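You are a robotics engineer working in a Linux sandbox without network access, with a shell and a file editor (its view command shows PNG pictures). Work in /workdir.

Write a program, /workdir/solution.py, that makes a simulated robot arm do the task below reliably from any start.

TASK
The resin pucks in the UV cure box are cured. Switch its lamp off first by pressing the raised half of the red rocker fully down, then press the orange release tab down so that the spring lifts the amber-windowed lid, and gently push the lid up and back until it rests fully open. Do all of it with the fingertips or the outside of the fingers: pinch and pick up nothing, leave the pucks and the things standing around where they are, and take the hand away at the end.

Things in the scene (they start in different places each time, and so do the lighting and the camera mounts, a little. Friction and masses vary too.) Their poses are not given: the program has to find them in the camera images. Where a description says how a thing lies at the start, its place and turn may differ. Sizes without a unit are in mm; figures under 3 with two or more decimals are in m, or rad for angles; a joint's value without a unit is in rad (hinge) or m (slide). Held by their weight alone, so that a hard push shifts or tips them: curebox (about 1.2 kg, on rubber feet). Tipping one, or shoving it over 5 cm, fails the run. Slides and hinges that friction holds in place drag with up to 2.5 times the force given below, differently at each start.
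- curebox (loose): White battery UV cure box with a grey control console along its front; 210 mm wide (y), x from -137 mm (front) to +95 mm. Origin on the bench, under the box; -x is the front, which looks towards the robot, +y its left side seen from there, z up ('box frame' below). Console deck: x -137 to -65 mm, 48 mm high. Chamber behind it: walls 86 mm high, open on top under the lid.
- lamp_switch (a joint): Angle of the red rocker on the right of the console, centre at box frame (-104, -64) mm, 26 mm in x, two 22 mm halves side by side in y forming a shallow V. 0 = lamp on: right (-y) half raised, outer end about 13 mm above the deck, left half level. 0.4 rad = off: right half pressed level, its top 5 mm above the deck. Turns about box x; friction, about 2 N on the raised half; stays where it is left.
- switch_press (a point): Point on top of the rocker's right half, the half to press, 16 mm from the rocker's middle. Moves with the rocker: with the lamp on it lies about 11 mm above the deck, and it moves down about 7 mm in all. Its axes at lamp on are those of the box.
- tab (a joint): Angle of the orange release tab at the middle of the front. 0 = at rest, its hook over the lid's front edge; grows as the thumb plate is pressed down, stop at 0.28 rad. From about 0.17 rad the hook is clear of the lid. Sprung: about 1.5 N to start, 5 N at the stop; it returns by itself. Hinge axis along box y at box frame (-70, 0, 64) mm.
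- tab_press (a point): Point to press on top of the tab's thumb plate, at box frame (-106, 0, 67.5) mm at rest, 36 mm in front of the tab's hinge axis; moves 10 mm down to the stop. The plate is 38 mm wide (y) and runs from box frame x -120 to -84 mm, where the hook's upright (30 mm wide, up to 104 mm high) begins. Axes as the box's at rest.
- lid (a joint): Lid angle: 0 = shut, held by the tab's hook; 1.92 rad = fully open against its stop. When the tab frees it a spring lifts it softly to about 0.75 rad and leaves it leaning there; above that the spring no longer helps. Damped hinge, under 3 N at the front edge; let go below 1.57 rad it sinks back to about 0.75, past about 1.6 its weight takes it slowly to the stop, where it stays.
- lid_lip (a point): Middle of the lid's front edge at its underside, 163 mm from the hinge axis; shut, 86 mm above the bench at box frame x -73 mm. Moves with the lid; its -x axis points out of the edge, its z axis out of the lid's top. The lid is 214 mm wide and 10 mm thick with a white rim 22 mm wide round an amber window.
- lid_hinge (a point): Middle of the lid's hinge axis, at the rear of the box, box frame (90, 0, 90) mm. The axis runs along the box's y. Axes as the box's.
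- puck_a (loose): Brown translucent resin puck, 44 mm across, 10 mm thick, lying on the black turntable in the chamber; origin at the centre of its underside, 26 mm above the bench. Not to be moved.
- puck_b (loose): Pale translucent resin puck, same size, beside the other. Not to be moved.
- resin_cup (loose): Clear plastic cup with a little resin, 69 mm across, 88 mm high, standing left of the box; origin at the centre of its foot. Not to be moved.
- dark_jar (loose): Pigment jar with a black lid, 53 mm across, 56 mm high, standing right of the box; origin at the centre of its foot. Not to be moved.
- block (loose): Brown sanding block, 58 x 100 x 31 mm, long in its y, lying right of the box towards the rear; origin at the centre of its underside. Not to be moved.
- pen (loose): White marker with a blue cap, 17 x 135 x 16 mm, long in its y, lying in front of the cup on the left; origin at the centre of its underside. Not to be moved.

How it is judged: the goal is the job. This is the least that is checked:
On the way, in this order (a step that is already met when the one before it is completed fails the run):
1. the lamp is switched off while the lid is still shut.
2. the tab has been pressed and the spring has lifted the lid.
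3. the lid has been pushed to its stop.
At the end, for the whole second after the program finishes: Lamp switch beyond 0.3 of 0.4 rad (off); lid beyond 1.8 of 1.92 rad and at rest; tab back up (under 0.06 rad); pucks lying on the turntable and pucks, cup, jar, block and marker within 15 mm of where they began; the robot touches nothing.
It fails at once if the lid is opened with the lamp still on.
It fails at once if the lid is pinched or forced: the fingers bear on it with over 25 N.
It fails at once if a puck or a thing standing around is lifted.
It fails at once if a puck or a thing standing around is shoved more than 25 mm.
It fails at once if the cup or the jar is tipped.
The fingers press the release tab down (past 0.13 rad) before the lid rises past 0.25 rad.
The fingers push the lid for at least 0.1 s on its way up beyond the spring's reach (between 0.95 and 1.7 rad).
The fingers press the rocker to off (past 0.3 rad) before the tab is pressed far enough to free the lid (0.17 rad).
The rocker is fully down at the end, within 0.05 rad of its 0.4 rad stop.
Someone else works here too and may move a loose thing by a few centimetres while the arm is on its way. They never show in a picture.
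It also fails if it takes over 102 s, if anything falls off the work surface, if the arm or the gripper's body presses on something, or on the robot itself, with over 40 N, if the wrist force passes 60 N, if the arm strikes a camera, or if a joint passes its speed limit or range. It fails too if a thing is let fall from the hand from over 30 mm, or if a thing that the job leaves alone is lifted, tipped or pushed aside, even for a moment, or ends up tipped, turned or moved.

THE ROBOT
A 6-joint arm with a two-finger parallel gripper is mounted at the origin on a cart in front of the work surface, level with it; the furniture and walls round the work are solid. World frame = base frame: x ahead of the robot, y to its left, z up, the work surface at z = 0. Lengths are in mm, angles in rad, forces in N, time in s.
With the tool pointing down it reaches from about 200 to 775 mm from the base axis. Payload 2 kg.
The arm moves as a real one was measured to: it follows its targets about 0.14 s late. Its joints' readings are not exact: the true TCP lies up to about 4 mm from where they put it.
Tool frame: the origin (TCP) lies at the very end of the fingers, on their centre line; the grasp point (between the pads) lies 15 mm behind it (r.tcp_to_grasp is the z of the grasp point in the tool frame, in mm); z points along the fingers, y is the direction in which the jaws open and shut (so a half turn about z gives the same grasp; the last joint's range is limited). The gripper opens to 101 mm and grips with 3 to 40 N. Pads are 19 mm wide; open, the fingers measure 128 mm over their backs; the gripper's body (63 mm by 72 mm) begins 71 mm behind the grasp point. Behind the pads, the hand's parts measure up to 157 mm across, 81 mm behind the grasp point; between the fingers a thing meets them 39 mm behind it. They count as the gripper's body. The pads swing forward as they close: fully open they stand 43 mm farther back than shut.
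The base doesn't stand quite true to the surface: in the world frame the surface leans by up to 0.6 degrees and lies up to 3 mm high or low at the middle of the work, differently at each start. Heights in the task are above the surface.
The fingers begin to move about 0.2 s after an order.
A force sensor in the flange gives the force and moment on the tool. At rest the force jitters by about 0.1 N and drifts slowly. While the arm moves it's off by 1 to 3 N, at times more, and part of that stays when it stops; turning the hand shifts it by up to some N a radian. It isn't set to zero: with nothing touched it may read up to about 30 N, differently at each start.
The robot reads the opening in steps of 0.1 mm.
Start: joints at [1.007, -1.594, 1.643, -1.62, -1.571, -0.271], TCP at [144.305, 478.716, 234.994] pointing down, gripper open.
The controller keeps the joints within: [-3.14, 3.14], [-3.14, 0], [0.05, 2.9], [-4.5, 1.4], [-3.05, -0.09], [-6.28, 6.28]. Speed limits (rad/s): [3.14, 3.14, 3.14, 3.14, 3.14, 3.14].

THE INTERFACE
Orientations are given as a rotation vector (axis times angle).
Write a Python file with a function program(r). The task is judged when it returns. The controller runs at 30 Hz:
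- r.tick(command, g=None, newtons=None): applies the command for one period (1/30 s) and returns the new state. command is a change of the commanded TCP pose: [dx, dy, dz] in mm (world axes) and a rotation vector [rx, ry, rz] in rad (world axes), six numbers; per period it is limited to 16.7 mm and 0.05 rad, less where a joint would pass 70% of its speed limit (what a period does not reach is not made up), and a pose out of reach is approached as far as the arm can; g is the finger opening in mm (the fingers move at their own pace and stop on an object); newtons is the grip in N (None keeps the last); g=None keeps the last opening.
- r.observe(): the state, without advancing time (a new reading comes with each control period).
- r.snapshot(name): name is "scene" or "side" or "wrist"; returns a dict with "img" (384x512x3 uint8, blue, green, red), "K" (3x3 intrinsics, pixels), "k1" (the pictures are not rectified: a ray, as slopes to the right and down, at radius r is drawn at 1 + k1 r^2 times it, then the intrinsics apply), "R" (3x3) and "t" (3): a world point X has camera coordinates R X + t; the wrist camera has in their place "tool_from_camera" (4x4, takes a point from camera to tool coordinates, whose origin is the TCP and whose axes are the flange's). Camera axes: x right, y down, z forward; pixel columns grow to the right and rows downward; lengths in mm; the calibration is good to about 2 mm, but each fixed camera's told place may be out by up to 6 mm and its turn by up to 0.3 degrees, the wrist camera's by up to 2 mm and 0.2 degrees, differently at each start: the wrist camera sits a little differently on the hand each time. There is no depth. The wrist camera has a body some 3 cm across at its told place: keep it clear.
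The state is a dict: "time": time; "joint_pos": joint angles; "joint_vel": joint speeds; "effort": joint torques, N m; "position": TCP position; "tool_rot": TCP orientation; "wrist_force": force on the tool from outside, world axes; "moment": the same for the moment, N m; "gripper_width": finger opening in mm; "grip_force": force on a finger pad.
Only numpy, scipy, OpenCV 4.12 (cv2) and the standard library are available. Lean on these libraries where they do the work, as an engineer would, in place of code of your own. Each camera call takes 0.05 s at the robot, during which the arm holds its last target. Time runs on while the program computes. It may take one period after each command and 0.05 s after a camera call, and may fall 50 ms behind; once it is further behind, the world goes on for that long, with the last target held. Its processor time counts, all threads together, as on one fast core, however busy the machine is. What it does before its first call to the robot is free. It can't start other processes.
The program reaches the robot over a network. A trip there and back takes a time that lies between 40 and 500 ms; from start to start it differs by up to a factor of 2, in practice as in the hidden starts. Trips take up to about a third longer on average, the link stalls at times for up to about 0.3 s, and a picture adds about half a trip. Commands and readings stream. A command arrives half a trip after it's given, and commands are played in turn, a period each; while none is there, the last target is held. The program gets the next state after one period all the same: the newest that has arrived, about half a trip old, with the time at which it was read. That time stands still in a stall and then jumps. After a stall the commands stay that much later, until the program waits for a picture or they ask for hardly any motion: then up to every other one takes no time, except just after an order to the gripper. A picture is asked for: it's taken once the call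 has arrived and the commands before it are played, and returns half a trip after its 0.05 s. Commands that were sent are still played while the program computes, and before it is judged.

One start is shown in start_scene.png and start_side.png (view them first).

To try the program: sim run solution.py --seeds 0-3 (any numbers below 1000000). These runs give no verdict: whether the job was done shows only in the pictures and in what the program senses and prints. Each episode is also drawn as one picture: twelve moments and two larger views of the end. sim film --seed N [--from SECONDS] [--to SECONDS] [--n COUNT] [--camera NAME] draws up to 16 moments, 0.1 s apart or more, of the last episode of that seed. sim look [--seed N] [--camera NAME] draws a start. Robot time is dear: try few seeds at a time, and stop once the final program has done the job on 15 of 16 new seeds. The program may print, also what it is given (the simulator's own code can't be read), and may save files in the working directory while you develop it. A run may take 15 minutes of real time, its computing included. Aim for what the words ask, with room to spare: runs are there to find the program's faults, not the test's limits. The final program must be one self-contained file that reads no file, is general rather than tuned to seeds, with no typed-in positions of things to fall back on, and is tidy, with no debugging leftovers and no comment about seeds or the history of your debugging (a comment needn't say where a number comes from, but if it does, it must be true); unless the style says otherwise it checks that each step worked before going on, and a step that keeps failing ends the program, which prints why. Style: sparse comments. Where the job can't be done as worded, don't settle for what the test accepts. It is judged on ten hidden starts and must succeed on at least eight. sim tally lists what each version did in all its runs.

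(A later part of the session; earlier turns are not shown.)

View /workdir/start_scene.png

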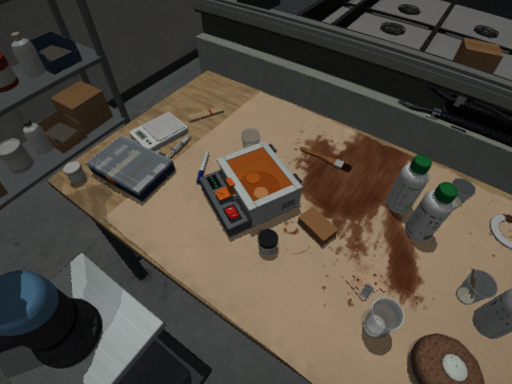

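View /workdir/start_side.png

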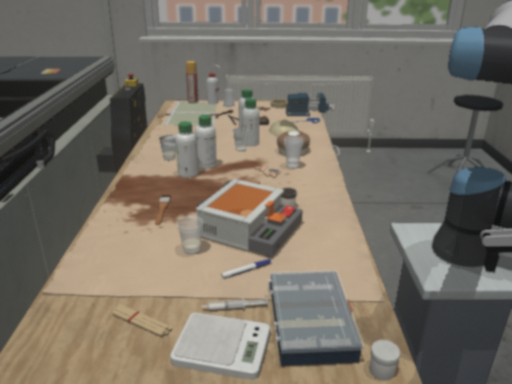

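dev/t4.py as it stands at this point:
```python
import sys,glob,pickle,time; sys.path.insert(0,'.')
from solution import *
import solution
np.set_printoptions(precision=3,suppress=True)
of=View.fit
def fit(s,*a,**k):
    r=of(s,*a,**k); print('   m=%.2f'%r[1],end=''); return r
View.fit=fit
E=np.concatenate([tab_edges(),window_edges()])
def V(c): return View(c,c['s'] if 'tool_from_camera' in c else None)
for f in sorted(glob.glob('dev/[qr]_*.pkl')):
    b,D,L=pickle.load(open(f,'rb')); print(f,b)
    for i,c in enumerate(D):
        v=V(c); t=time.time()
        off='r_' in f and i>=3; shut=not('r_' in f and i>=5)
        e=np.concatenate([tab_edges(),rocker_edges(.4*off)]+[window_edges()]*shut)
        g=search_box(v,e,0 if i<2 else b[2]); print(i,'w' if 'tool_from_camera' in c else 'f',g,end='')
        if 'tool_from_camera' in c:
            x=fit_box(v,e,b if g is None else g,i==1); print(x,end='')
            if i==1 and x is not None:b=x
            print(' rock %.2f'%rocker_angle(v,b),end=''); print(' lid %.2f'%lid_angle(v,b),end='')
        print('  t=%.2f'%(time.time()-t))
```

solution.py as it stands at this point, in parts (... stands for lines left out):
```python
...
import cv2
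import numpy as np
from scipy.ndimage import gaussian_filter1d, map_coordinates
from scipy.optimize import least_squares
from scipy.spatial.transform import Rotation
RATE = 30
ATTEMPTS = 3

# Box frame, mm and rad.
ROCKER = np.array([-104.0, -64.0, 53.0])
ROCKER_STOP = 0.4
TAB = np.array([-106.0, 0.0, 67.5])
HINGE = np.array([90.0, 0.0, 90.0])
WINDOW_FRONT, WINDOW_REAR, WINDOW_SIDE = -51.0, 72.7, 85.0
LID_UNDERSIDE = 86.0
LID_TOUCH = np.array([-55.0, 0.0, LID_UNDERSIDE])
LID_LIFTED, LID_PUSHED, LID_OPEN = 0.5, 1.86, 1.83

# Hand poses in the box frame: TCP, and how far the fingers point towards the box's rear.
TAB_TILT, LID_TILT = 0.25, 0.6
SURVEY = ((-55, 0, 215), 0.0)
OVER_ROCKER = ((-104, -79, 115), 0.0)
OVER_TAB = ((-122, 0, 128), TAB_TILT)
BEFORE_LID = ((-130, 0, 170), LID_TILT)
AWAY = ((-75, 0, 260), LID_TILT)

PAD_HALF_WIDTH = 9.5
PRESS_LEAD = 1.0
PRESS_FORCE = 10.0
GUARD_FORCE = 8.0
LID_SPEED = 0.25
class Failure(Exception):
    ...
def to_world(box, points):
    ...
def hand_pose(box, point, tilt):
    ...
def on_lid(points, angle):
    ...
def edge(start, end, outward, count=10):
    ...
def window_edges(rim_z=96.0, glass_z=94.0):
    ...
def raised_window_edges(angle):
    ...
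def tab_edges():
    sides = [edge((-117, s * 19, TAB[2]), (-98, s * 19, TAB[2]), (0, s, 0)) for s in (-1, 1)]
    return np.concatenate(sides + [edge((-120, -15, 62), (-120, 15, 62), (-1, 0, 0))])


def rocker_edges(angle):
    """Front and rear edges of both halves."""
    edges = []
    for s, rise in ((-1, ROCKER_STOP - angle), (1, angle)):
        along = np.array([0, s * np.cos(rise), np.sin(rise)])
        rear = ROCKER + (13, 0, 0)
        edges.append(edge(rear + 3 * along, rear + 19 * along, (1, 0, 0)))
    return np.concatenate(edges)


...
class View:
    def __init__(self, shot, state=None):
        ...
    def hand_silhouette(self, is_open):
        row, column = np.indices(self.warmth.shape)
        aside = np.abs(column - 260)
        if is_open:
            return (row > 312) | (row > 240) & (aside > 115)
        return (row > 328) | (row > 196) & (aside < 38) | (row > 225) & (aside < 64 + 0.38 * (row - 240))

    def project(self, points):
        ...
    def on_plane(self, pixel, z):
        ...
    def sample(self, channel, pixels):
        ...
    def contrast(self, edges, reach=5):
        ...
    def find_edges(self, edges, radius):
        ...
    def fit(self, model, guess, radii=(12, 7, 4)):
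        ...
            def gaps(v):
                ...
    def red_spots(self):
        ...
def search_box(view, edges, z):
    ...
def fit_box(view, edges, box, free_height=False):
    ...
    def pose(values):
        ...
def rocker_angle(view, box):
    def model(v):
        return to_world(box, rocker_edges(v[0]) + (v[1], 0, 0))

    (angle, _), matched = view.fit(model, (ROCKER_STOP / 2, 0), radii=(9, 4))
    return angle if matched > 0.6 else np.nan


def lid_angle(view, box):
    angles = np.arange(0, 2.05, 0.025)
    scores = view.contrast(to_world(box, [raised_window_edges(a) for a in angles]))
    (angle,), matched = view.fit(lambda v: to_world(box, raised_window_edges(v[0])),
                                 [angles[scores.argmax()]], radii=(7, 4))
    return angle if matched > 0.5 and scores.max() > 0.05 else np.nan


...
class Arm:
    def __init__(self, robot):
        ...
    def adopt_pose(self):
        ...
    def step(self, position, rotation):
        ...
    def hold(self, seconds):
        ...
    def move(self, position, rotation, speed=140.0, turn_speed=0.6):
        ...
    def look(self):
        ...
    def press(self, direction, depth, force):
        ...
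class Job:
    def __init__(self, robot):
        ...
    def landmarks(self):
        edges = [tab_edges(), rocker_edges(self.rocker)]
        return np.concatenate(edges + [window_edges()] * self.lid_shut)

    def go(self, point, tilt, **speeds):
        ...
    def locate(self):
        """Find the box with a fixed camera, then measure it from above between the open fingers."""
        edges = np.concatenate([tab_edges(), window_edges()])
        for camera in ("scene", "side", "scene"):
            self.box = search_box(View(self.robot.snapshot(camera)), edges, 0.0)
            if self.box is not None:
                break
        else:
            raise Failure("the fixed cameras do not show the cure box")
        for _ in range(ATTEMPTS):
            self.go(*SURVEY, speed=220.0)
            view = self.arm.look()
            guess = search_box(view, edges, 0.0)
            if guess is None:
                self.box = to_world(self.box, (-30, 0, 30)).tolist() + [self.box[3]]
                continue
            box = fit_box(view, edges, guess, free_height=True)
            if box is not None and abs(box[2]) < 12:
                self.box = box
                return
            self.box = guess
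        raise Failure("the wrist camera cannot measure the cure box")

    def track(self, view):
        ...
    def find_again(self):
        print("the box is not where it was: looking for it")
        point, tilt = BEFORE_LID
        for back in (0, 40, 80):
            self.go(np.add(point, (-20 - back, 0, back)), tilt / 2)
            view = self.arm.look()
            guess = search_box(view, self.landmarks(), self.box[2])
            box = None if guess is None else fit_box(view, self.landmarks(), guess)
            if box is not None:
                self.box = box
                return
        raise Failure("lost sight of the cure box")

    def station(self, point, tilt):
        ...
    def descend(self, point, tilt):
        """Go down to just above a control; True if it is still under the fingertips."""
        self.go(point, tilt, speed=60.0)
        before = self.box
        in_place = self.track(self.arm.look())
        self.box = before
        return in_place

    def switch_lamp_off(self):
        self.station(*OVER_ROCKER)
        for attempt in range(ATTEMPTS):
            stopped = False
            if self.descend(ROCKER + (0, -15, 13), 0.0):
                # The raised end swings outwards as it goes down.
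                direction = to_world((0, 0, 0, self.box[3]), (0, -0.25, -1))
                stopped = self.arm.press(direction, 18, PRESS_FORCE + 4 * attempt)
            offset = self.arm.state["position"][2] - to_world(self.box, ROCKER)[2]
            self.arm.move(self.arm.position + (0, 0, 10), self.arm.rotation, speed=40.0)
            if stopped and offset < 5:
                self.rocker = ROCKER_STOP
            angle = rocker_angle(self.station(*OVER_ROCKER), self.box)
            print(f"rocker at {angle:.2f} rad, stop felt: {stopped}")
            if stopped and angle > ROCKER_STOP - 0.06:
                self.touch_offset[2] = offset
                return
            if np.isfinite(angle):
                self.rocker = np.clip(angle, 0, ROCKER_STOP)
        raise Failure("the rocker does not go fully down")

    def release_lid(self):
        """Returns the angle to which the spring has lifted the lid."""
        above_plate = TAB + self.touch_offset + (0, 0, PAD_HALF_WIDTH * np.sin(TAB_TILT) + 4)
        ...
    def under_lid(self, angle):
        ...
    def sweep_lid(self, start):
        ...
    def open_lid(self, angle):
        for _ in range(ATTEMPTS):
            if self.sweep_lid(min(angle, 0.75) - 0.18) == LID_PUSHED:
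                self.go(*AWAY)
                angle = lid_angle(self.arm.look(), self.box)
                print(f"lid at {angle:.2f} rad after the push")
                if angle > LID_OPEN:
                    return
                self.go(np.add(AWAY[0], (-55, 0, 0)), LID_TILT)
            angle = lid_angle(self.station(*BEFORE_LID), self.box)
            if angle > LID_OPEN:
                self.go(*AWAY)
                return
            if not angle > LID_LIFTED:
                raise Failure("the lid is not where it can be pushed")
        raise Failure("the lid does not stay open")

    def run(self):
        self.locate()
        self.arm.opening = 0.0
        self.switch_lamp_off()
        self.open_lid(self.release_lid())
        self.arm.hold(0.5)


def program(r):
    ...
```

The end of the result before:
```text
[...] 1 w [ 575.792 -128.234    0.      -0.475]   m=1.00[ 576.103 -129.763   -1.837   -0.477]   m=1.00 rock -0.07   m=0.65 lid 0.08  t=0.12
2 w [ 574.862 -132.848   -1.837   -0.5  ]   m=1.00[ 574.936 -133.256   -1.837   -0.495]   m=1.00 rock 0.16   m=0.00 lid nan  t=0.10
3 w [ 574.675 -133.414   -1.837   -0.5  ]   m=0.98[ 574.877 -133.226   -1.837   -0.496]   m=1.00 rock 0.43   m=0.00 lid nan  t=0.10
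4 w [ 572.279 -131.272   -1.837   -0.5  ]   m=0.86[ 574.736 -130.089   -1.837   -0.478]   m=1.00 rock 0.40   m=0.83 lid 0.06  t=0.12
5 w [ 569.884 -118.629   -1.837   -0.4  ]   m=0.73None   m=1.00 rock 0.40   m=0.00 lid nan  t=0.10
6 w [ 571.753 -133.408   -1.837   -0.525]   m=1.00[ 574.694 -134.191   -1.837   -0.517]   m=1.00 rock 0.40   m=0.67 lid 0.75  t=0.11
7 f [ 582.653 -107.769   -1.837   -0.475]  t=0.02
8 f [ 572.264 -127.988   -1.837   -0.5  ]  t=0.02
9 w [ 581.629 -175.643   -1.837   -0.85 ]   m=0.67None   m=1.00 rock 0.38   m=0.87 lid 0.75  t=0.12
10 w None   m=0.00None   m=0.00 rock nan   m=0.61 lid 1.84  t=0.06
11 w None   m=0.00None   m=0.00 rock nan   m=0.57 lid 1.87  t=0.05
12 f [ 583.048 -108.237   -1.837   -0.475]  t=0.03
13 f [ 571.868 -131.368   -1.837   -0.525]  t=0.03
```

```bash
cd /workdir; cat > dev/t5.py <<'E'
import sys,glob,pickle,time; sys.path.insert(0,'.')
from solution import *
np.set_printoptions(precision=2,suppress=True,linewidth=200)
E=np.concatenate([tab_edges(),window_edges()])
def V(c): return View(c,c['s'] if 'tool_from_camera' in c else None)
def gaps(v,e):
    p,n,f,vis=v.find_edges(e,8); return np.where(f,((v.project(e[:,0])-p)*n).sum(1),np.nan)
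import warnings; warnings.simplefilter('ignore')
for f in sorted(glob.glob('dev/[qr]_*.pkl')):
    b,D,L=pickle.load(open(f,'rb')); R='r_' in f
    ids=(1,2,4) if R else (1,2,3,4,5,8)
    Vs=[V(D[i]) for i in ids]
    for it in range(2):
        O=[v.find_edges(to_world(b,E),10) for v in Vs]
        b=least_squares(lambda x:np.concatenate([((v.project(to_world(x,E[:,0]))-p)*n).sum(1)[k] for v,(p,n,k,_) in zip(Vs,O)]),b,loss='soft_l1',f_scale=.5).x
    print(f,b)
    for i in ((1,2,3,4,6) if R else ids):
        v=V(D[i]); g=gaps(v,to_world(b,rocker_edges(.4*(R and i>=3)))); print(i,g[[0,4,9,10,14,19]],np.nanmedian(gaps(v,to_world(b,tab_edges())).reshape(3,10),1))
    if R:
        for i,a in ((6,.75),(9,.75),(10,1.92),(11,1.92)):
            v=V(D[i]); g=gaps(v,to_world(b,raised_window_edges(a))); print(i,[round(float(np.nanmedian(x)),1) for x in np.split(g,[10,20,36,46,56])],lid_angle(v,b))
E
python dev/t5.py
```

```text
dev/q_437100.pkl [ 524.85 -180.06    0.17   -0.51]
1 [2.25 2.5  2.5  2.25 2.5  2.25] [ 0.5 -0.5  nan]
2 [2.5  3.   3.   2.75 2.75 2.25] [ 0.   0.  -2.5]
3 [1.5  1.5  2.   1.25 1.25 1.  ] [-1.    0.5  -0.25]
4 [ nan  nan  nan  nan 2.   1.75] [-1.25  0.25 -0.25]
5 [3.25 3.75 4.25 2.75 2.5  2.5 ] [-0.75  0.75 -0.25]
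8 [2.75 3.5  3.75 2.75 2.5  2.25] [ 1. -1. nan]
dev/q_442172.pkl [ 575.52 -122.15   -2.96   -0.04]
1 [3.   3.25 3.25 2.75 2.75 3.  ] [ 0.75 -0.5    nan]
2 [3.25 3.25 3.25 6.25 3.5  3.5 ] [ 0.25  0.25 -2.75]
3 [1.75 1.75 2.25 1.75 1.5  1.75] [-0.75  0.75 -0.12]
4 [ nan  nan  nan  nan 2.   2.25] [-1.    0.25 -0.12]
5 [3.   3.5  3.5  2.75 2.75 2.5 ] [-0.25  0.5   0.13]
8 [2.25 2.5  2.75 2.5  2.25 2.25] [ 1.5  -1.25   nan]
dev/r_448904.pkl [ 577.11 -130.44   -3.13   -0.47]
1 [2.25 2.25 2.25 2.25 2.5  2.25] [ 1.   -0.75 -1.87]
2 [3.5   nan  nan 2.75 1.75 1.75] [-0.75  0.38  0.  ]
3 [2.75 2.75 2.75 3.5  2.   2.5 ] [-0.75  0.25  0.  ]
4 [3.25 3.   3.25 3.   3.25 2.75] [-0.25  0.5   0.  ]
6 [2.25 2.25 2.25 2.25 2.25 2.  ] [ 0.5  -0.75  1.25]
6 [1.0, -0.2, -0.6, 0.1, nan, 2.0] 0.7447130465143937
9 [0.5, 0.0, -0.3, -3.1, 2.2, 1.5] 0.7579947695713657
10 [3.6, -3.6, 3.6, 0.8, -2.8, -5.4] nan
11 [3.0, -1.9, 1.1, nan, -1.0, -1.5] 1.885801639803616
```

```bash
cd /workdir; cat > dev/t6.py <<'E'
import sys,glob,pickle,time; sys.path.insert(0,'.')
from solution import *
import solution as S
np.set_printoptions(precision=2,suppress=True,linewidth=200)
def V(c): return View(c,c['s'] if 'tool_from_camera' in c else None)
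def model(m,a):
    S.WINDOW_FRONT,S.WINDOW_REAR=m[:2]; t=tab_edges(); t[20:]+=(m[3],0,m[4])
    return np.concatenate([t,window_edges(96,m[2]),rocker_edges(a)])
for f in sorted(glob.glob('dev/[qr]_*.pkl')):
    b,D,L=pickle.load(open(f,'rb')); R='r_' in f
    ids=(1,2,3,4) if R else (1,2,3,4,5,8)
    Vs=[(V(D[i]),.4*(R and i>=3)) for i in ids]; x=np.r_[b,-51,72.7,94,0,0]
    for it in range(2):
        O=[v.find_edges(to_world(x[:4],model(x[4:],a)),10) for v,a in Vs]
        r=least_squares(lambda x:np.concatenate([((v.project(to_world(x[:4],model(x[4:],a)[:,0]))-p)*n).sum(1)[k] for (v,a),(p,n,k,_) in zip(Vs,O)]),x,loss='soft_l1',f_scale=.5); x=r.x
    print(x,np.median(abs(r.fun)))
E
python dev/t6.py
```

```text
[ 523.35 -179.26   -0.29   -0.51  -48.85   74.71   94.55    0.66    2.31] 0.48018192199620363
[ 573.38 -122.07   -2.86   -0.04  -48.71   74.76   93.77    0.95    2.41] 0.45418614342949243
[ 575.72 -129.72   -4.02   -0.47  -48.47   74.11   95.07    0.73    2.87] 0.49770796002957274
```

```bash
cd /workdir; python - <<'E'
s=open('solution.py').read()
def rep(a,b):
    global s
    assert s.count(a)==1,a
    s=s.replace(a,b)
rep("-51.0, 72.7, 85.0","-49.0, 74.5, 85.0")
rep("[-55.0, 0.0, LID","[-56.0, 0.0, LID")
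rep("(-120, -15, 62), (-120, 15, 62)","(-120, -15, 65), (-120, 15, 65)")
rep('"""Front and rear edges of both halves."""','"""The rear edges of both halves."""')
rep('''    (angle,), matched = view.fit(lambda v: to_world(box, raised_window_edges(v[0])),
                                 [angles[scores.argmax()]], radii=(7, 4))
    return angle if matched > 0.5 and scores.max() > 0.05 else np.nan
''','''
    def model(v):
        return to_world(box, raised_window_edges(v[0]) + (0, v[1], v[2]))

    (angle, *shift), matched = view.fit(model, (angles[scores.argmax()], 0, 0), radii=(9, 6, 4))
    return angle if matched > 0.5 and np.linalg.norm(shift) < 15 else np.nan
''')
rep("self.box = to_world(self.box, (-30, 0, 30)).tolist() + [self.box[3]]","self.box = np.append(to_world(self.box, (-30, 0, 30)), self.box[3])")
rep('''        edges = [tab_edges(), rocker_edges(self.rocker)]
        return np.concatenate(edges + [window_edges()] * self.lid_shut)
''','''        edges = [tab_edges()]
        if np.isfinite(self.rocker):
            edges.append(rocker_edges(self.rocker))
        if self.lid_shut:
            edges.append(window_edges())
        return np.concatenate(edges)
''')
rep('''            if stopped and offset < 5:
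                self.rocker = ROCKER_STOP
''','''            self.rocker = np.nan
''')
rep('''            print(f"rocker at {angle:.2f} rad, stop felt: {stopped}")
            if stopped and angle > ROCKER_STOP - 0.06:
                self.touch_offset[2] = offset
                return
            if np.isfinite(angle):
                self.rocker = np.clip(angle, 0, ROCKER_STOP)
''','''            self.rocker = np.clip(angle, 0, ROCKER_STOP)
            print(f"rocker at {angle:.2f} rad, stop felt: {stopped}")
            if stopped and abs(offset) < 6 and angle > ROCKER_STOP - 0.06:
                self.touch_offset[2] = offset
                return
''')
rep('''        self.arm.opening = 0.0
        self.switch''','''        self.shut_fingers()
        self.switch''')
rep('''    def switch_lamp_off(self):
''','''    def shut_fingers(self):
        self.arm.opening = 0.0
        self.go(*OVER_ROCKER)
        for _ in range(40):
            if self.arm.state["gripper_width"] < 2:
                return
            self.arm.hold(0.1)
        raise Failure("the fingers do not shut")

    def switch_lamp_off(self):
''')
open('solution.py','w').write(s)
E
python dev/t4.py | tail -15
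cat > dev/hook.py <<'E'

import pickle
_D=[];_L=[]
np.set_printoptions(precision=2,suppress=True)
_look=Arm.look
def look(s):
    v=_look(s); _D.append(v); return v
Arm.look=look
_fit=View.fit
_M=[]
def fit(s,*a,**k):
    r=_fit(s,*a,**k); _M.append(round(float(r[1]),2)); return r
View.fit=fit
_tr=Job.track
def track(s,v):
    b=s.box; ok=_tr(s,v); print('  t=%.1f'%s.arm.state['time'],ok,s.box-b,_M[-1]); return ok
Job.track=track
_step=Arm.step
def step(s,p,R):
    _step(s,p,R); _L.append(np.r_[s.state['time'],p,s.state['position'],s.state['wrist_force'],s.state['joint_pos']])
Arm.step=step
_sw=Job.sweep_lid
def sw(s,a):
    i=len(_L); r=_sw(s,a); F=np.array(_L[i+45:])[:,7:10]; print('  lid force',np.linalg.norm(F-F[0],axis=1).max().round(1),'box',s.box,'touch',s.touch_offset[2].round(1)); return r
Job.sweep_lid=sw
_prog=program
def program(r):
    _prog(r); print(_M)
    I=[v.image for v in _D]; key=int(abs(r.snapshot('scene')['t'][0])*1000); print(key)
    pickle.dump(([dict(img=v.image,K=v.K,k1=v.k1,R=v.R,t=v.t,hidden=v.hidden) for v in _D],np.array(_L)),open('/workdir/dev/s_%d.pkl'%key,'wb'))
    while len(I)%4:I.append(I[0]*0)
    cv2.imwrite('/workdir/dev/s_%d.png'%key,np.vstack([np.hstack(I[i:i+4]) for i in range(0,len(I),4)]))
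E
cat solution.py dev/hook.py > dev/dbg.py; sim run dev/dbg.py --seeds 3-6
```

```text
dev/r_448904.pkl [ 577.401 -130.209   -4.548   -0.475]
0 f [ 571.059 -121.       0.      -0.45 ]  t=0.01
1 w [ 575.792 -128.234    0.      -0.475]   m=1.00[ 575.79  -129.271   -3.542   -0.473]   m=1.00 rock -0.04   m=1.00 lid 0.02  t=0.09
2 w [ 575.039 -126.891   -3.542   -0.45 ]   m=1.00[ 575.762 -131.218   -3.542   -0.481]   m=1.00 rock 0.14   m=0.00 lid nan  t=0.06
3 w [ 575.122 -130.501   -3.542   -0.475]   m=1.00[ 575.676 -131.278   -3.542   -0.482]   m=1.00 rock 0.43   m=0.00 lid nan  t=0.06
4 w [ 572.842 -129.137   -3.542   -0.475]   m=0.99[ 575.183 -130.021   -3.542   -0.475]   m=1.00 rock 0.42   m=0.97 lid 0.06  t=0.09
5 w [ 570.334 -116.854   -3.542   -0.375]   m=0.53None   m=1.00 rock 0.42   m=0.00 lid nan  t=0.07
6 w [ 572.604 -128.445   -3.542   -0.475]   m=1.00[ 575.737 -130.406   -3.542   -0.481]   m=1.00 rock 0.41   m=0.79 lid 0.75  t=0.06
7 f [ 582.069 -107.726   -3.542   -0.45 ]  t=0.01
8 f [ 573.2   -127.09    -3.542   -0.5  ]  t=0.01
9 w [ 582.328 -176.531   -3.542   -0.85 ]   m=0.67None   m=1.00 rock 0.40   m=0.91 lid 0.75  t=0.09
10 w None   m=0.00None   m=0.00 rock nan   m=0.99 lid 1.93  t=0.06
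11 w None   m=0.00None   m=0.00 rock nan   m=0.93 lid 1.94  t=0.05
12 f [ 582.738 -111.236   -3.542   -0.475]  t=0.02
13 f [ 572.683 -127.419   -3.542   -0.5  ]  t=0.02
seed 3: ran (49.17 s)
  peaks (forces smoothed over 0.04 s; joint_speed as a share of its limit): {'wrist_N': 15.14, 'joint_speed': 0.52}
  printed:
      t=7.1 True [ 0.11 -1.05  0.    0.  ] 0.96
      t=8.8 True [-0.11 -0.74  0.   -0.01] 1.0
      t=20.0 True [0.36 0.74 0.   0.01] 0.97
    rocker at 0.39 rad, stop felt: True
      t=21.4 True [-1.71  0.49  0.   -0.01] 0.96
      t=23.3 True [-0.53 -0.48  0.   -0.01] 1.0
      t=36.9 True [-0.37 -0.13  0.   -0.01] 1.0
    lid at 0.71 rad after pressing the tab
      lid force 2.3 box [ 598.73 -172.58   -3.74   -0.23] touch -1.5
    lid at 1.95 rad after the push
    done: lamp off, lid fully open, hand away
    [1.0, 0.96, 1.0, 0.97, 1.0, 0.96, 1.0, 1.0, 0.61, 0.98]
    447258
seed 4: ran (48.65 s, 0.05 s of it while the program computed)
  peaks (forces smoothed over 0.04 s; joint_speed as a share of its limit): {'wrist_N': 18.2, 'joint_speed': 0.49}
  printed:
      t=7.5 True [ 0.17 -0.59  0.   -0.  ] 0.97
      t=9.3 True [-0.06 -0.61  0.   -0.01] 1.0
      t=18.3 True [0.43 0.62 0.   0.01] 1.0
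    rocker at 0.39 rad, stop felt: True
      t=19.8 True [-0.44 -0.31  0.   -0.  ] 0.99
      t=21.7 True [-0.34 -0.34  0.   -0.  ] 0.96
      t=36.3 True [ 1.3  -0.41  0.   -0.  ] 1.0
    lid at 0.75 rad after pressing the tab
      lid force 1.8 box [ 578.08 -215.44   -1.95   -0.48] touch 3.4
    lid at 1.93 rad after the push
    done: lamp off, lid fully open, hand away
    [1.0, 0.97, 1.0, 1.0, 1.0, 0.99, 0.96, 1.0, 0.77, 0.98]
    443146
seed 5: ran (51.03 s)
  peaks (forces smoothed over 0.04 s; joint_speed as a share of its limit): {'wrist_N': 21.1, 'joint_speed': 0.54}
  printed:
      t=7.5 True [ 0.5  -1.75  0.   -0.01] 0.95
      t=9.4 True [ 0.13 -0.07  0.   -0.  ] 1.0
      t=19.8 True [0.51 0.78 0.   0.01] 0.97
    rocker at 0.39 rad, stop felt: True
      t=21.4 True [-1.31  0.57  0.   -0.  ] 0.98
      t=23.4 True [-0.45 -1.84  0.   -0.01] 0.92
      t=38.5 True [ 1.87 -2.25  0.   -0.02] 1.0
    lid at 0.74 rad after pressing the tab
      lid force 1.7 box [ 508.46 -178.02   -5.09   -0.4 ] touch 1.7
    lid at 1.93 rad after the push
    done: lamp off, lid fully open, hand away
    [1.0, 0.95, 1.0, 0.97, 1.0, 0.98, 0.92, 1.0, 0.72, 0.94]
    430323
seed 6: ran (44.7 s)
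  peaks (forces smoothed over 0.04 s; joint_speed as a share of its limit): {'wrist_N': 17.35, 'joint_speed': 0.53}
  printed:
      t=7.0 True [ 0.32 -0.75  0.   -0.  ] 0.97
      t=8.5 True [ 0.1  -0.45  0.   -0.01] 1.0
      t=17.6 True [0.37 0.53 0.   0.01] 0.98
    rocker at 0.37 rad, stop felt: True
      t=19.0 True [-1.09  0.22  0.   -0.  ] 0.96
      t=20.8 True [-0.28 -0.7   0.   -0.  ] 0.92
      t=32.8 True [ 0.12 -0.46  0.   -0.01] 1.0
    lid at 0.75 rad after pressing the tab
      lid force 2.2 box [ 555.45 -199.27    0.5    -0.34] touch 0.4
    lid at 1.94 rad after the push
    done: lamp off, lid fully open, hand away
    [1.0, 0.97, 1.0, 0.98, 1.0, 0.96, 0.92, 1.0, 0.74, 0.96]
    431300
seed 3 drawn, picture: /workdir/pics/film_8_3.png
seed 4 drawn, picture: /workdir/pics/film_8_4.png
seed 5 drawn, picture: /workdir/pics/film_8_5.png
seed 6 drawn, picture: /workdir/pics/film_8_6.png
4 run
```

View /workdir/dev/s_447258.png

View /workdir/pics/film_8_5.png

```bash
cd /workdir; python -c "
import pickle,glob,numpy as np,cv2
im=np.full((1200,1600,3),255,'u1')
for j,f in enumerate(sorted(glob.glob('dev/s_*.pkl'))):
  D,L=pickle.load(open(f,'rb')); print(f,L[:,10:].min(0).round(2),L[:,10:].max(0).round(2))
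  x=(L[:,0]*30).astype(int); y0=j*300+220
  for k,c in zip((7,8,9),((0,0,255),(0,160,0),(255,0,0))):
    cv2.polylines(im,[np.c_[x,y0-(L[:,k]-L[200,k])*10].astype('i4')],False,c)
  cv2.polylines(im,[np.c_[x,y0+100-L[:,6]].astype('i4')],False,(0,0,0))
cv2.imwrite('dev/a.png',im)"
```

View /workdir/dev/a.png

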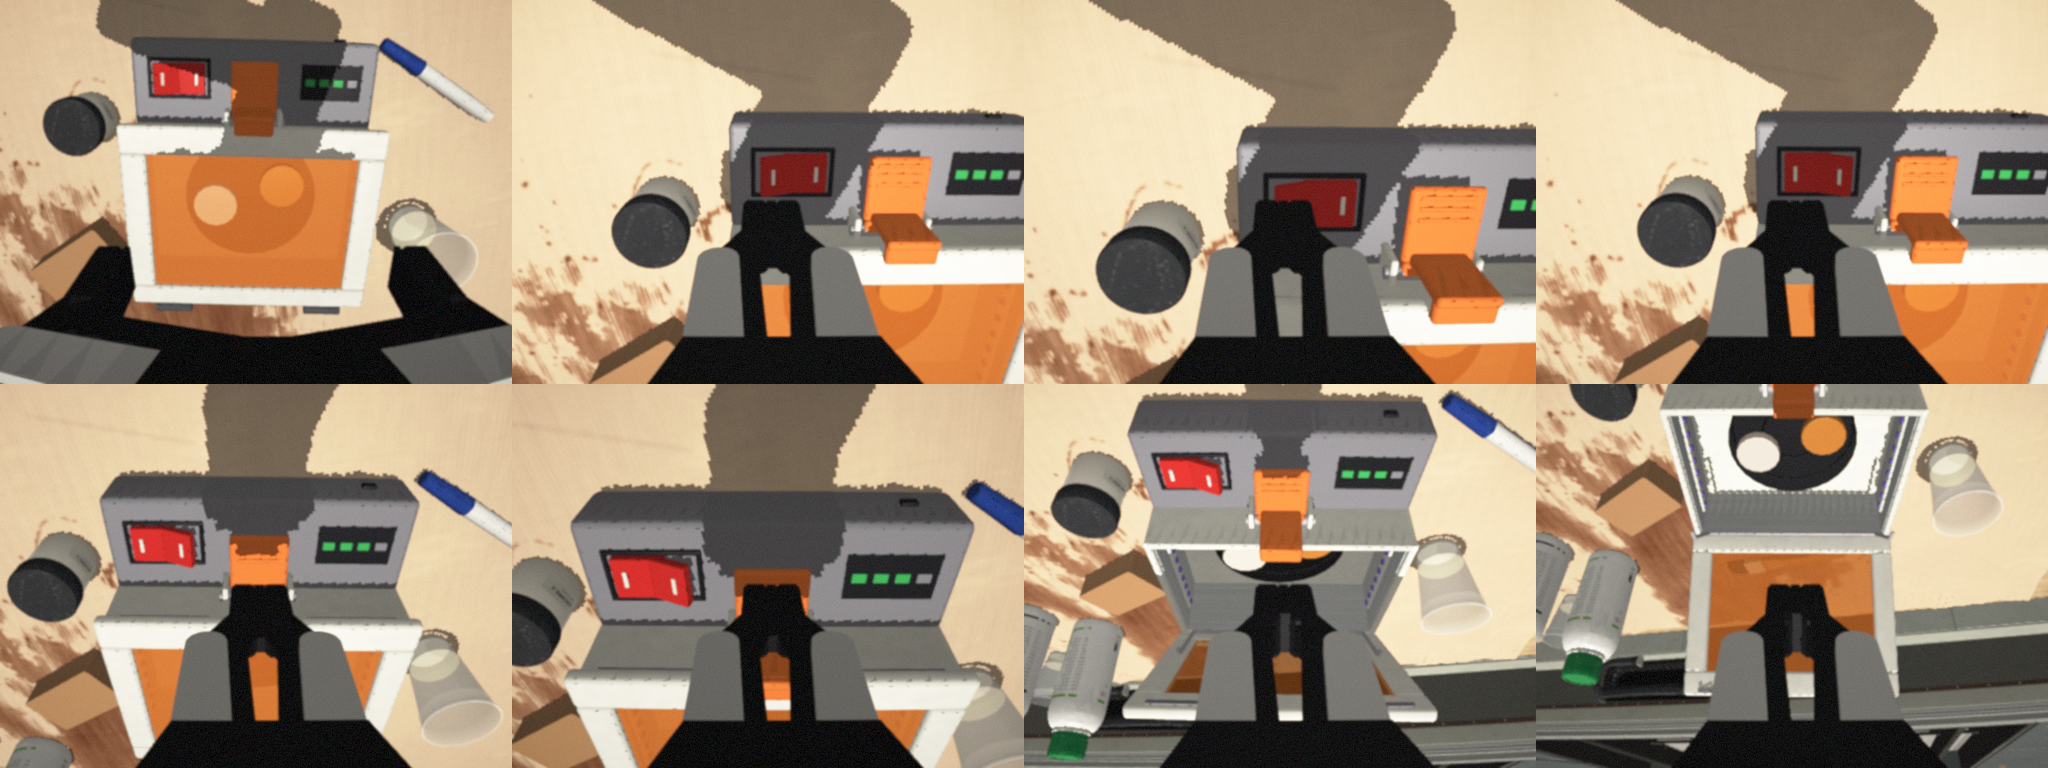

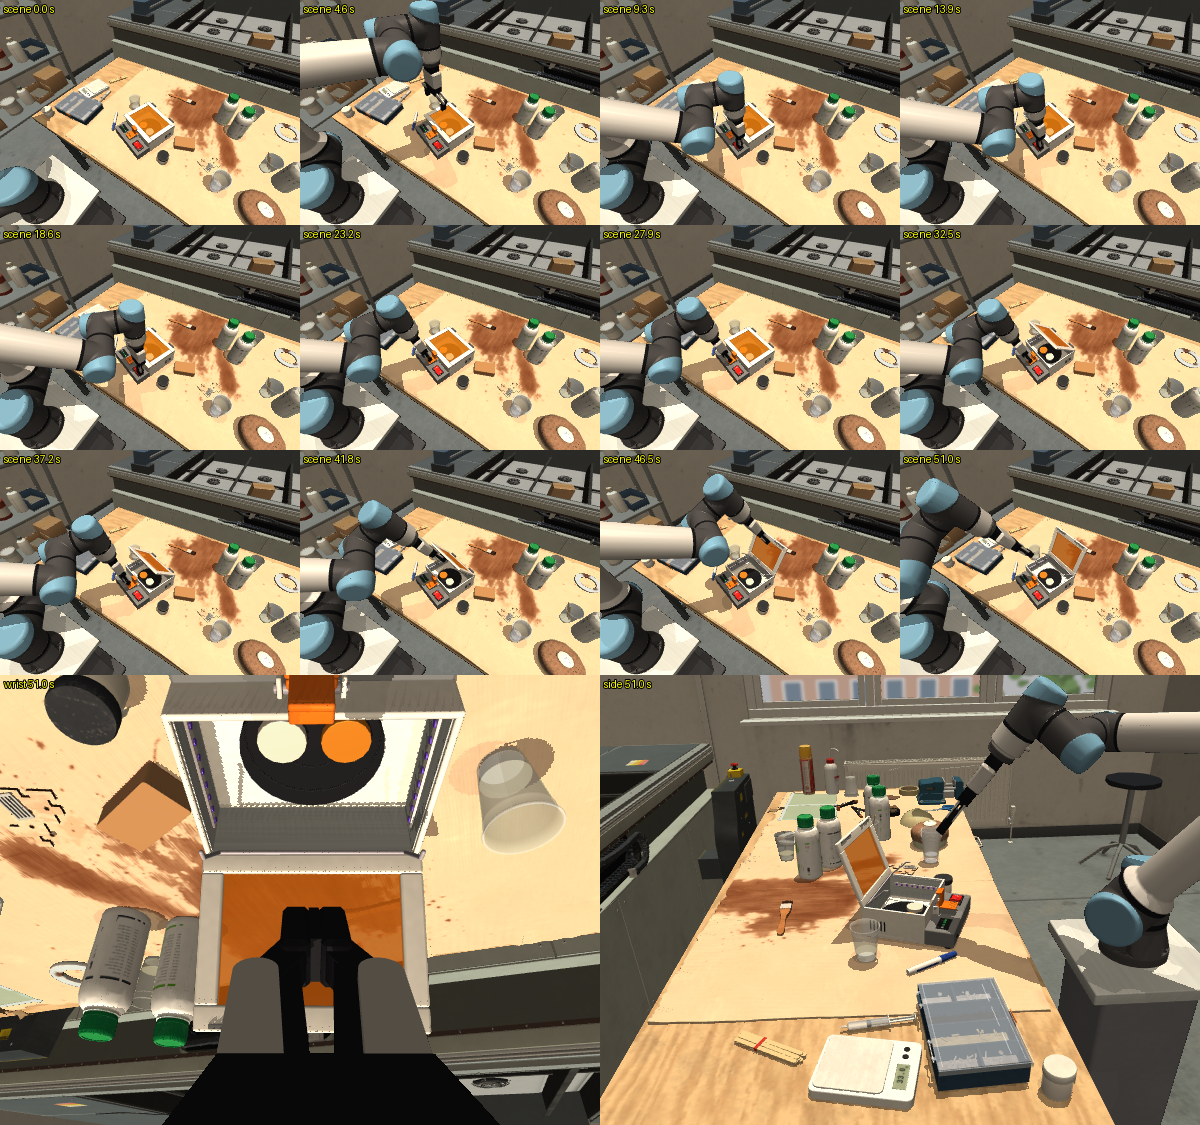

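```text
dev/s_430323.pkl [-0.93 -2.35  1.64 -2.63 -1.57 -3.61] [ 1.01 -1.56  2.54 -1.55 -1.27 -0.27]
dev/s_431300.pkl [-0.88 -2.11  1.59 -2.66 -1.57 -3.61] [ 1.01 -1.44  2.46 -1.57 -1.27 -0.27]
dev/s_443146.pkl [-0.76 -1.98  1.54 -2.71 -1.57 -3.43] [ 1.01 -1.38  2.41 -1.57 -1.45 -0.27]
dev/s_447258.pkl [-0.79 -1.98  1.52 -2.7  -1.57 -3.62] [ 1.01 -1.36  2.4  -1.58 -1.27 -0.27]
```

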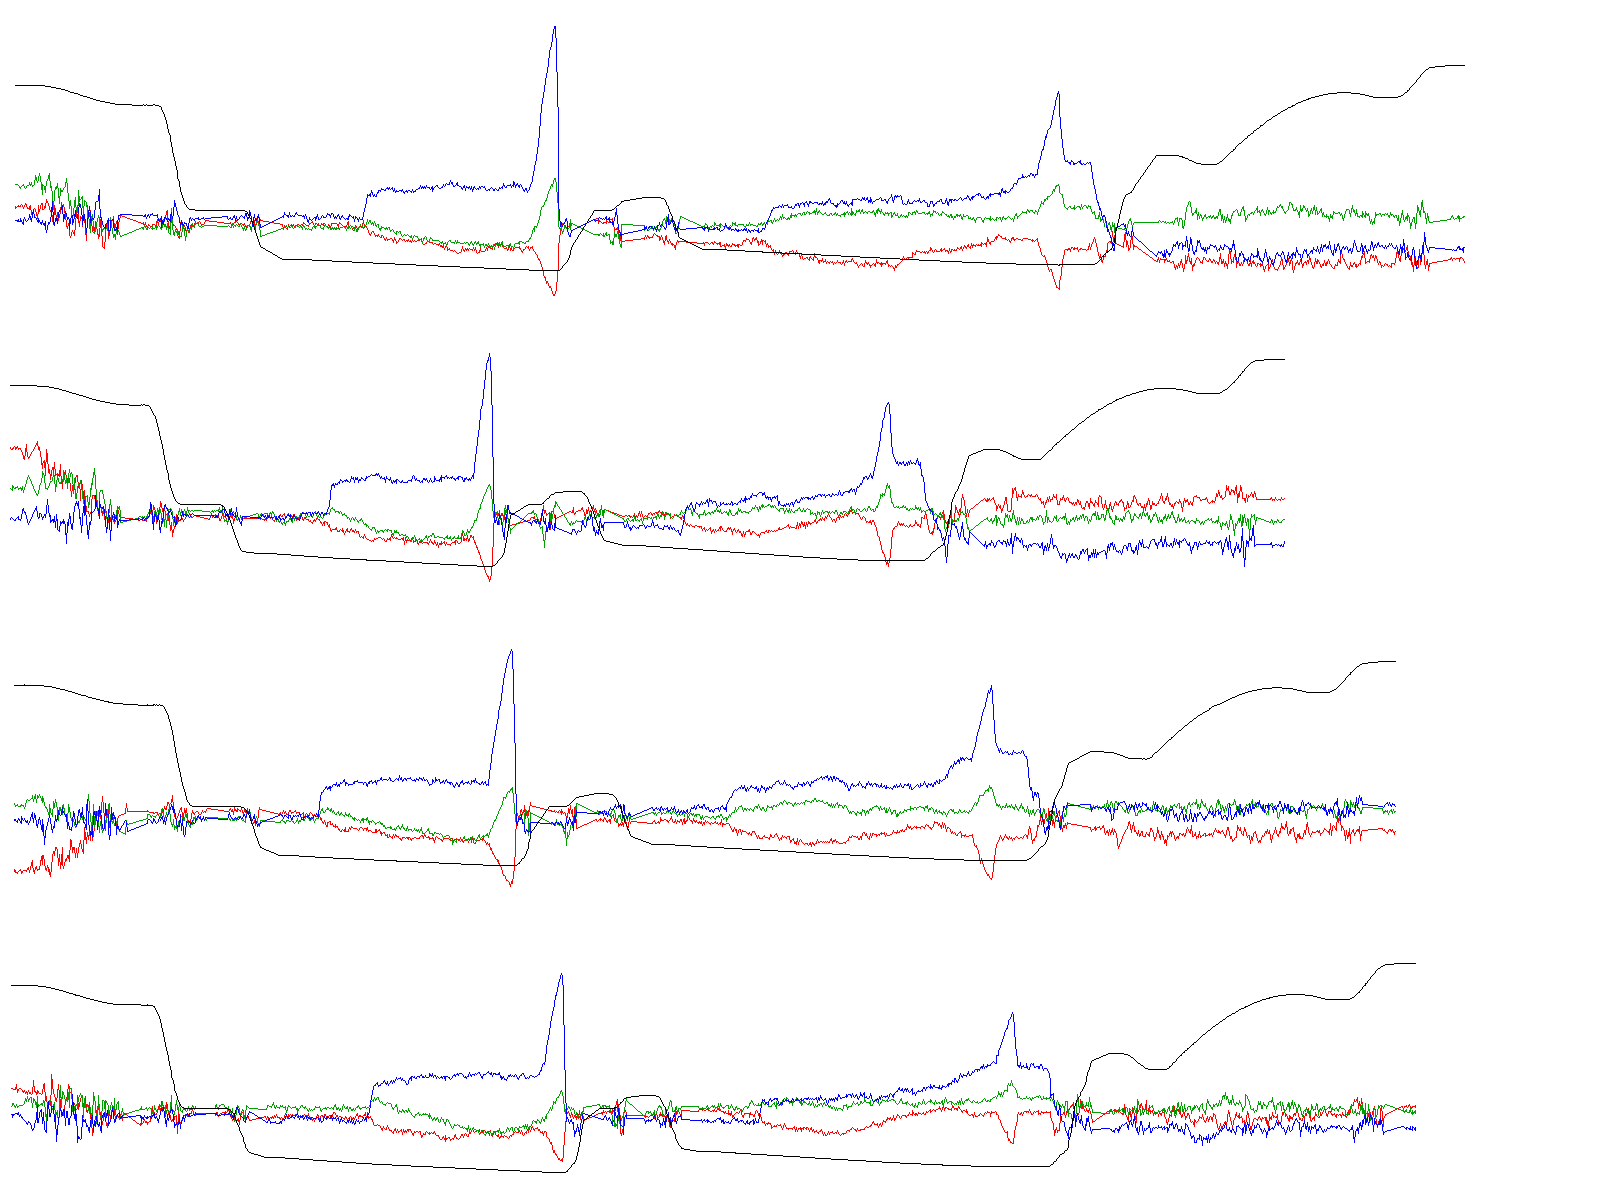

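```bash
cd /workdir; cat > dev/t7.py <<'E'
import sys,glob,pickle,time; sys.path.insert(0,'.')
from solution import *
np.set_printoptions(precision=2,suppress=True,linewidth=200)
out=[]
for f in sorted(glob.glob('dev/s_*.pkl')):
    D,L=pickle.load(open(f,'rb'))
    def V(d):
        v=View(d); v.hidden=d['hidden']; return v
    E=np.concatenate([tab_edges(),window_edges()]); v=V(D[0]); b=fit_box(v,E,search_box(v,E,0),True)
    v=V(D[6]); b=fit_box(v,np.concatenate([tab_edges(),rocker_edges(.4)]),b)
    A=np.arange(0,2.05,.025); s=v.contrast(to_world(b,[raised_window_edges(a) for a in A])); print(A[s.argmax()],s.max(),s[::4])
    a=lid_angle(v,b); e=to_world(b,raised_window_edges(a)); p,n,fo,vis=v.find_edges(e,4)
    im=cv2.resize(v.image,None,fx=3,fy=3,interpolation=cv2.INTER_CUBIC); 
    for q,k,w in zip(v.project(e[:,0]),fo,vis): cv2.circle(im,tuple((q*3+1).astype(int)),2,(0,255,0) if k else (255,0,0) if not w else (0,0,255),-1)
    out.append(im[700:1100,250:1350])
cv2.imwrite('dev/a.png',np.vstack(out))
E
python dev/t7.py
```

View /workdir/dev/a.png

```text
0.75 0.09443858 [-0.03 -0.   -0.02 -0.05 -0.03 -0.03  0.    0.05  0.08  0.05  0.03  0.03  0.02  0.01  0.01  0.01  0.01  0.    0.    0.    0.  ]
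0.75 0.1237223 [-0.02 -0.01 -0.02 -0.05 -0.03 -0.01  0.    0.09  0.08  0.02  0.03  0.02  0.01  0.01  0.01  0.    0.    0.    0.    0.    0.  ]
0.75 0.10615191 [-0.02 -0.   -0.01 -0.06 -0.04 -0.01  0.01  0.08  0.08  0.    0.02  0.01  0.01  0.    0.    0.    0.    0.    0.    0.    0.  ]
0.75 0.13350722 [-0.04  0.   -0.02 -0.05 -0.04 -0.04 -0.01  0.08  0.09  0.02  0.03  0.02  0.01  0.01  0.    0.    0.    0.    0.    0.    0.  ]
```

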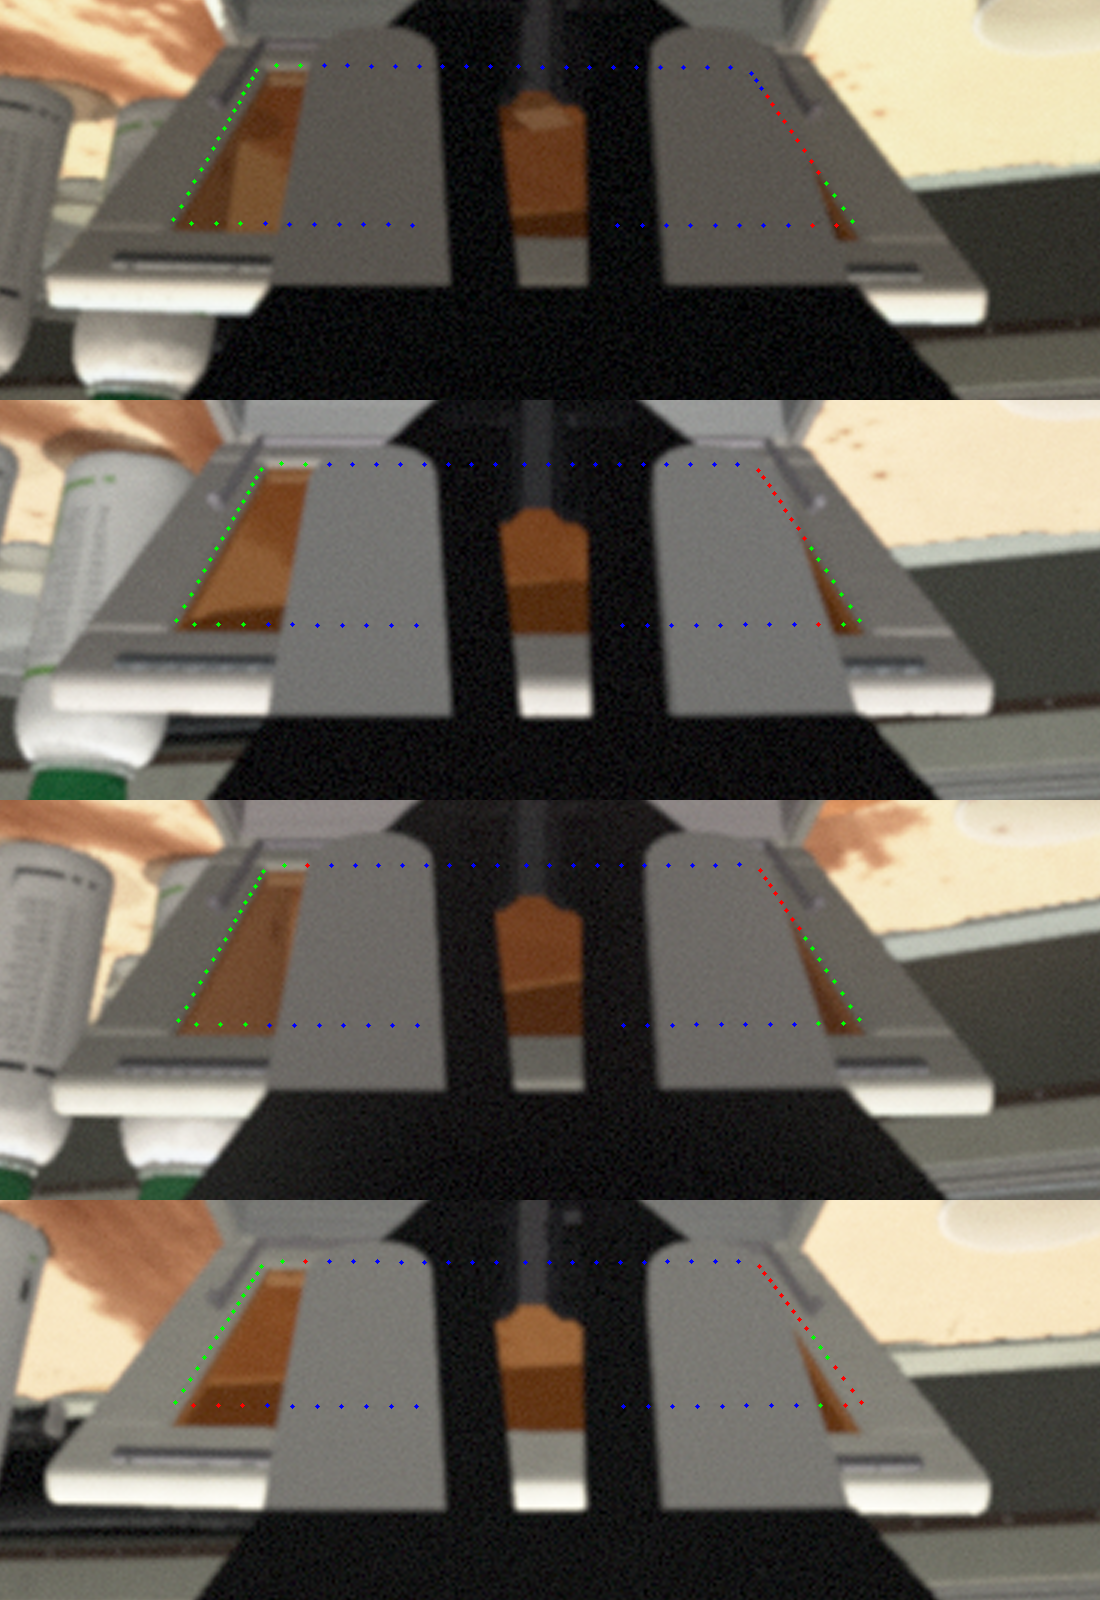

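```bash
cd /workdir; python - <<'E'
s=open('solution.py').read()
def rep(a,b):
    global s
    assert s.count(a)==1,a
    s=s.replace(a,b)
rep("BEFORE_LID = ((-130, 0, 170), LID_TILT)","BEFORE_LID = ((-125, 55, 170), LID_TILT)")
rep("(aside < 64 + 0.38 * (row - 240))","(aside < 68 + 0.38 * (row - 240))")
rep("ROCKER + (0, -15, 13)","ROCKER + (0, -14.5, 15)")
rep("direction, 18,","direction, 21,")
rep("abs(offset) < 6 and angle > ROCKER_STOP - 0.06","abs(offset) < 8 and angle > ROCKER_STOP - 0.07")
rep('''        point, tilt = BEFORE_LID
        for back in (0, 40, 80):
            self.go(np.add(point, (-20 - back, 0, back)), tilt / 2)
''','''        self.arm.move(self.arm.position + (0, 0, 30), self.arm.rotation)
        for back in (0, 30, 60):
            self.go((-140 - back, 0, 190 + back), TAB_TILT)
''')
rep("self.go(np.add(AWAY[0], (-55, 0, 0)), LID_TILT)","self.go(np.add(AWAY[0], (-50, 0, 0)), LID_TILT)")
open('solution.py','w').write(s)
E
cat >> dev/hook.py <<'E'
_sb=search_box
def search_box(*a):
    b=_sb(*a); print('  search',b); return b
E
cat > dev/inject.py <<'E'
_st=Job.station; _n=[0]; _rng=[None]
def station(s,p,t):
    _n[0]+=1
    if _rng[0] is None: _rng[0]=np.random.default_rng(int(s.box[0]*100))
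    if _n[0] in (1,3,4):
        a=_rng[0].uniform(0,6.28); d=np.array([35*np.cos(a),35*np.sin(a),0,_rng[0].uniform(-.12,.12)]); print('  true',s.box,'inject',d); s.box=s.box+d
    return _st(s,p,t)
Job.station=station
E
rm dev/s_*; cat solution.py dev/hook.py dev/inject.py > dev/dbg.py; sim run dev/dbg.py --seeds 7-9
```

```text
seed 7: ran (65.41 s, 0.11 s of it while the program computed)
  peaks (forces smoothed over 0.04 s; joint_speed as a share of its limit): {'wrist_N': 18.31, 'joint_speed': 0.52}
  printed:
      search [ 553.16 -179.88    0.     -0.4 ]
      search [ 556.   -185.2     0.     -0.43]
      true [ 555.48 -183.24   -1.05   -0.4 ] inject [28.79 19.91  0.   -0.07]
      t=7.7 False [0. 0. 0. 0.] 0.0
    the box is not where it was: looking for it
      search [ 553.53 -181.19   -1.05   -0.4 ]
      t=11.8 True [ 0.6  -1.81  0.   -0.  ] 0.98
      t=13.6 True [ 0.02 -0.17  0.   -0.  ] 1.0
      t=26.8 True [0.5  0.75 0.   0.01] 1.0
    rocker at 0.38 rad, stop felt: True
      true [ 555.61 -184.05   -1.05   -0.4 ] inject [31.73 14.78  0.    0.08]
      t=28.6 False [0. 0. 0. 0.] 0.0
    the box is not where it was: looking for it
      search [ 553.44 -181.99   -1.05   -0.4 ]
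      t=31.7 True [-0.4  -0.33  0.   -0.  ] 1.0
      t=33.6 True [-0.63 -1.3   0.   -0.01] 1.0
      true [ 554.34 -183.35   -1.05   -0.4 ] inject [32.39 13.26  0.   -0.05]
      t=49.1 False [0. 0. 0. 0.] 0.0
    the box is not where it was: looking for it
      search [ 553.48 -184.86   -1.05   -0.43]
      t=52.6 True [-0.55  0.26  0.   -0.01] 1.0
    lid at 0.74 rad after pressing the tab
      lid force 2.0 box [ 553.89 -183.43   -1.05   -0.41] touch -0.6
    lid at 1.95 rad after the push
    done: lamp off, lid fully open, hand away
    [1.0, 0.0, 1.0, 0.98, 1.0, 1.0, 1.0, 0.0, 1.0, 1.0, 1.0, 0.0, 1.0, 1.0, 1.0, 1.0]
    438776
seed 8: ran (61.02 s)
  peaks (forces smoothed over 0.04 s; joint_speed as a share of its limit): {'wrist_N': 18.34, 'joint_speed': 0.6}
  printed:
      search [ 495.16 -191.85    0.     -0.13]
      search [ 489.86 -192.56    0.     -0.13]
      true [ 489.89 -193.38   -2.6    -0.12] inject [-5.24 34.61  0.   -0.08]
      t=7.4 False [0. 0. 0. 0.] 0.0
    the box is not where it was: looking for it
      search [ 488.69 -195.76   -2.6    -0.15]
      t=11.4 True [ 1.47 -1.1   0.   -0.01] 1.0
      t=13.1 True [ 0.31  0.    0.   -0.  ] 1.0
      t=24.8 True [0.35 1.05 0.   0.01] 1.0
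    rocker at 0.39 rad, stop felt: True
      true [ 490.95 -193.61   -2.6    -0.12] inject [-32.54 -12.89   0.    -0.01]
      t=26.4 False [0. 0. 0. 0.] 0.0
    the box is not where it was: looking for it
      search [ 488.17 -194.42   -2.6    -0.13]
      t=29.4 True [-0.59  0.51  0.   -0.  ] 1.0
      t=31.3 True [-0.12 -0.7   0.   -0.01] 0.96
      true [ 489.87 -193.67   -2.6    -0.12] inject [35.   -0.28  0.   -0.1 ]
      t=45.2 False [0. 0. 0. 0.] 0.0
    the box is not where it was: looking for it
      search [ 489.32 -196.24   -2.6    -0.15]
      t=48.6 True [ 0.    0.28  0.   -0.  ] 1.0
    lid at 0.74 rad after pressing the tab
      lid force 2.1 box [ 489.49 -193.39   -2.6    -0.13] touch 0.8
    lid at 1.95 rad after the push
    done: lamp off, lid fully open, hand away
    [1.0, 0.0, 1.0, 1.0, 1.0, 1.0, 1.0, 0.0, 1.0, 1.0, 0.96, 0.0, 1.0, 1.0, 1.0, 1.0]
    443906
seed 9: ran (60.07 s, 0.06 s of it while the program computed)
  peaks (forces smoothed over 0.04 s; joint_speed as a share of its limit): {'wrist_N': 17.35, 'joint_speed': 0.56}
  printed:
      search [ 552.01 -181.46    0.     -0.13]
      search [ 552.74 -185.23    0.     -0.13]
      true [ 553.34 -186.5    -3.49   -0.13] inject [ 22.48 -26.83   0.    -0.02]
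      t=7.3 False [0. 0. 0. 0.] 0.0
    the box is not where it was: looking for it
      search [ 553.89 -188.32   -3.49   -0.15]
      t=10.8 True [ 0.53 -0.68  0.   -0.  ] 0.95
      t=12.6 True [ 0.45 -0.52  0.   -0.01] 1.0
      t=23.3 True [0.36 0.89 0.   0.01] 0.98
    rocker at 0.38 rad, stop felt: True
      true [ 554.88 -186.35   -3.49   -0.12] inject [-4.28 34.74  0.    0.03]
      t=25.0 False [0. 0. 0. 0.] 0.0
    the box is not where it was: looking for it
      search [ 552.48 -189.56   -3.49   -0.15]
      t=28.1 True [ 0.75 -0.28  0.   -0.  ] 0.99
      t=29.9 True [ 0.07 -0.34  0.   -0.  ] 1.0
      true [ 553.68 -187.07   -3.49   -0.13] inject [ 16.1  -31.08   0.    -0.09]
      t=44.2 False [0. 0. 0. 0.] 0.0
    the box is not where it was: looking for it
      search [ 550.76 -183.69   -3.49   -0.1 ]
      t=47.6 True [-0.63  0.44  0.   -0.  ] 1.0
    lid at 0.75 rad after pressing the tab
      lid force 2.0 box [ 553.31 -187.33   -3.49   -0.14] touch 1.5
    lid at 1.95 rad after the push
    done: lamp off, lid fully open, hand away
    [1.0, 0.0, 1.0, 0.95, 1.0, 0.98, 1.0, 0.0, 1.0, 0.99, 1.0, 0.0, 1.0, 1.0, 1.0, 0.98]
    427384
seed 7 drawn, picture: /workdir/pics/film_11_7.png
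seed 8 drawn, picture: /workdir/pics/film_11_8.png
seed 9 drawn, picture: /workdir/pics/film_11_9.png
3 run
```

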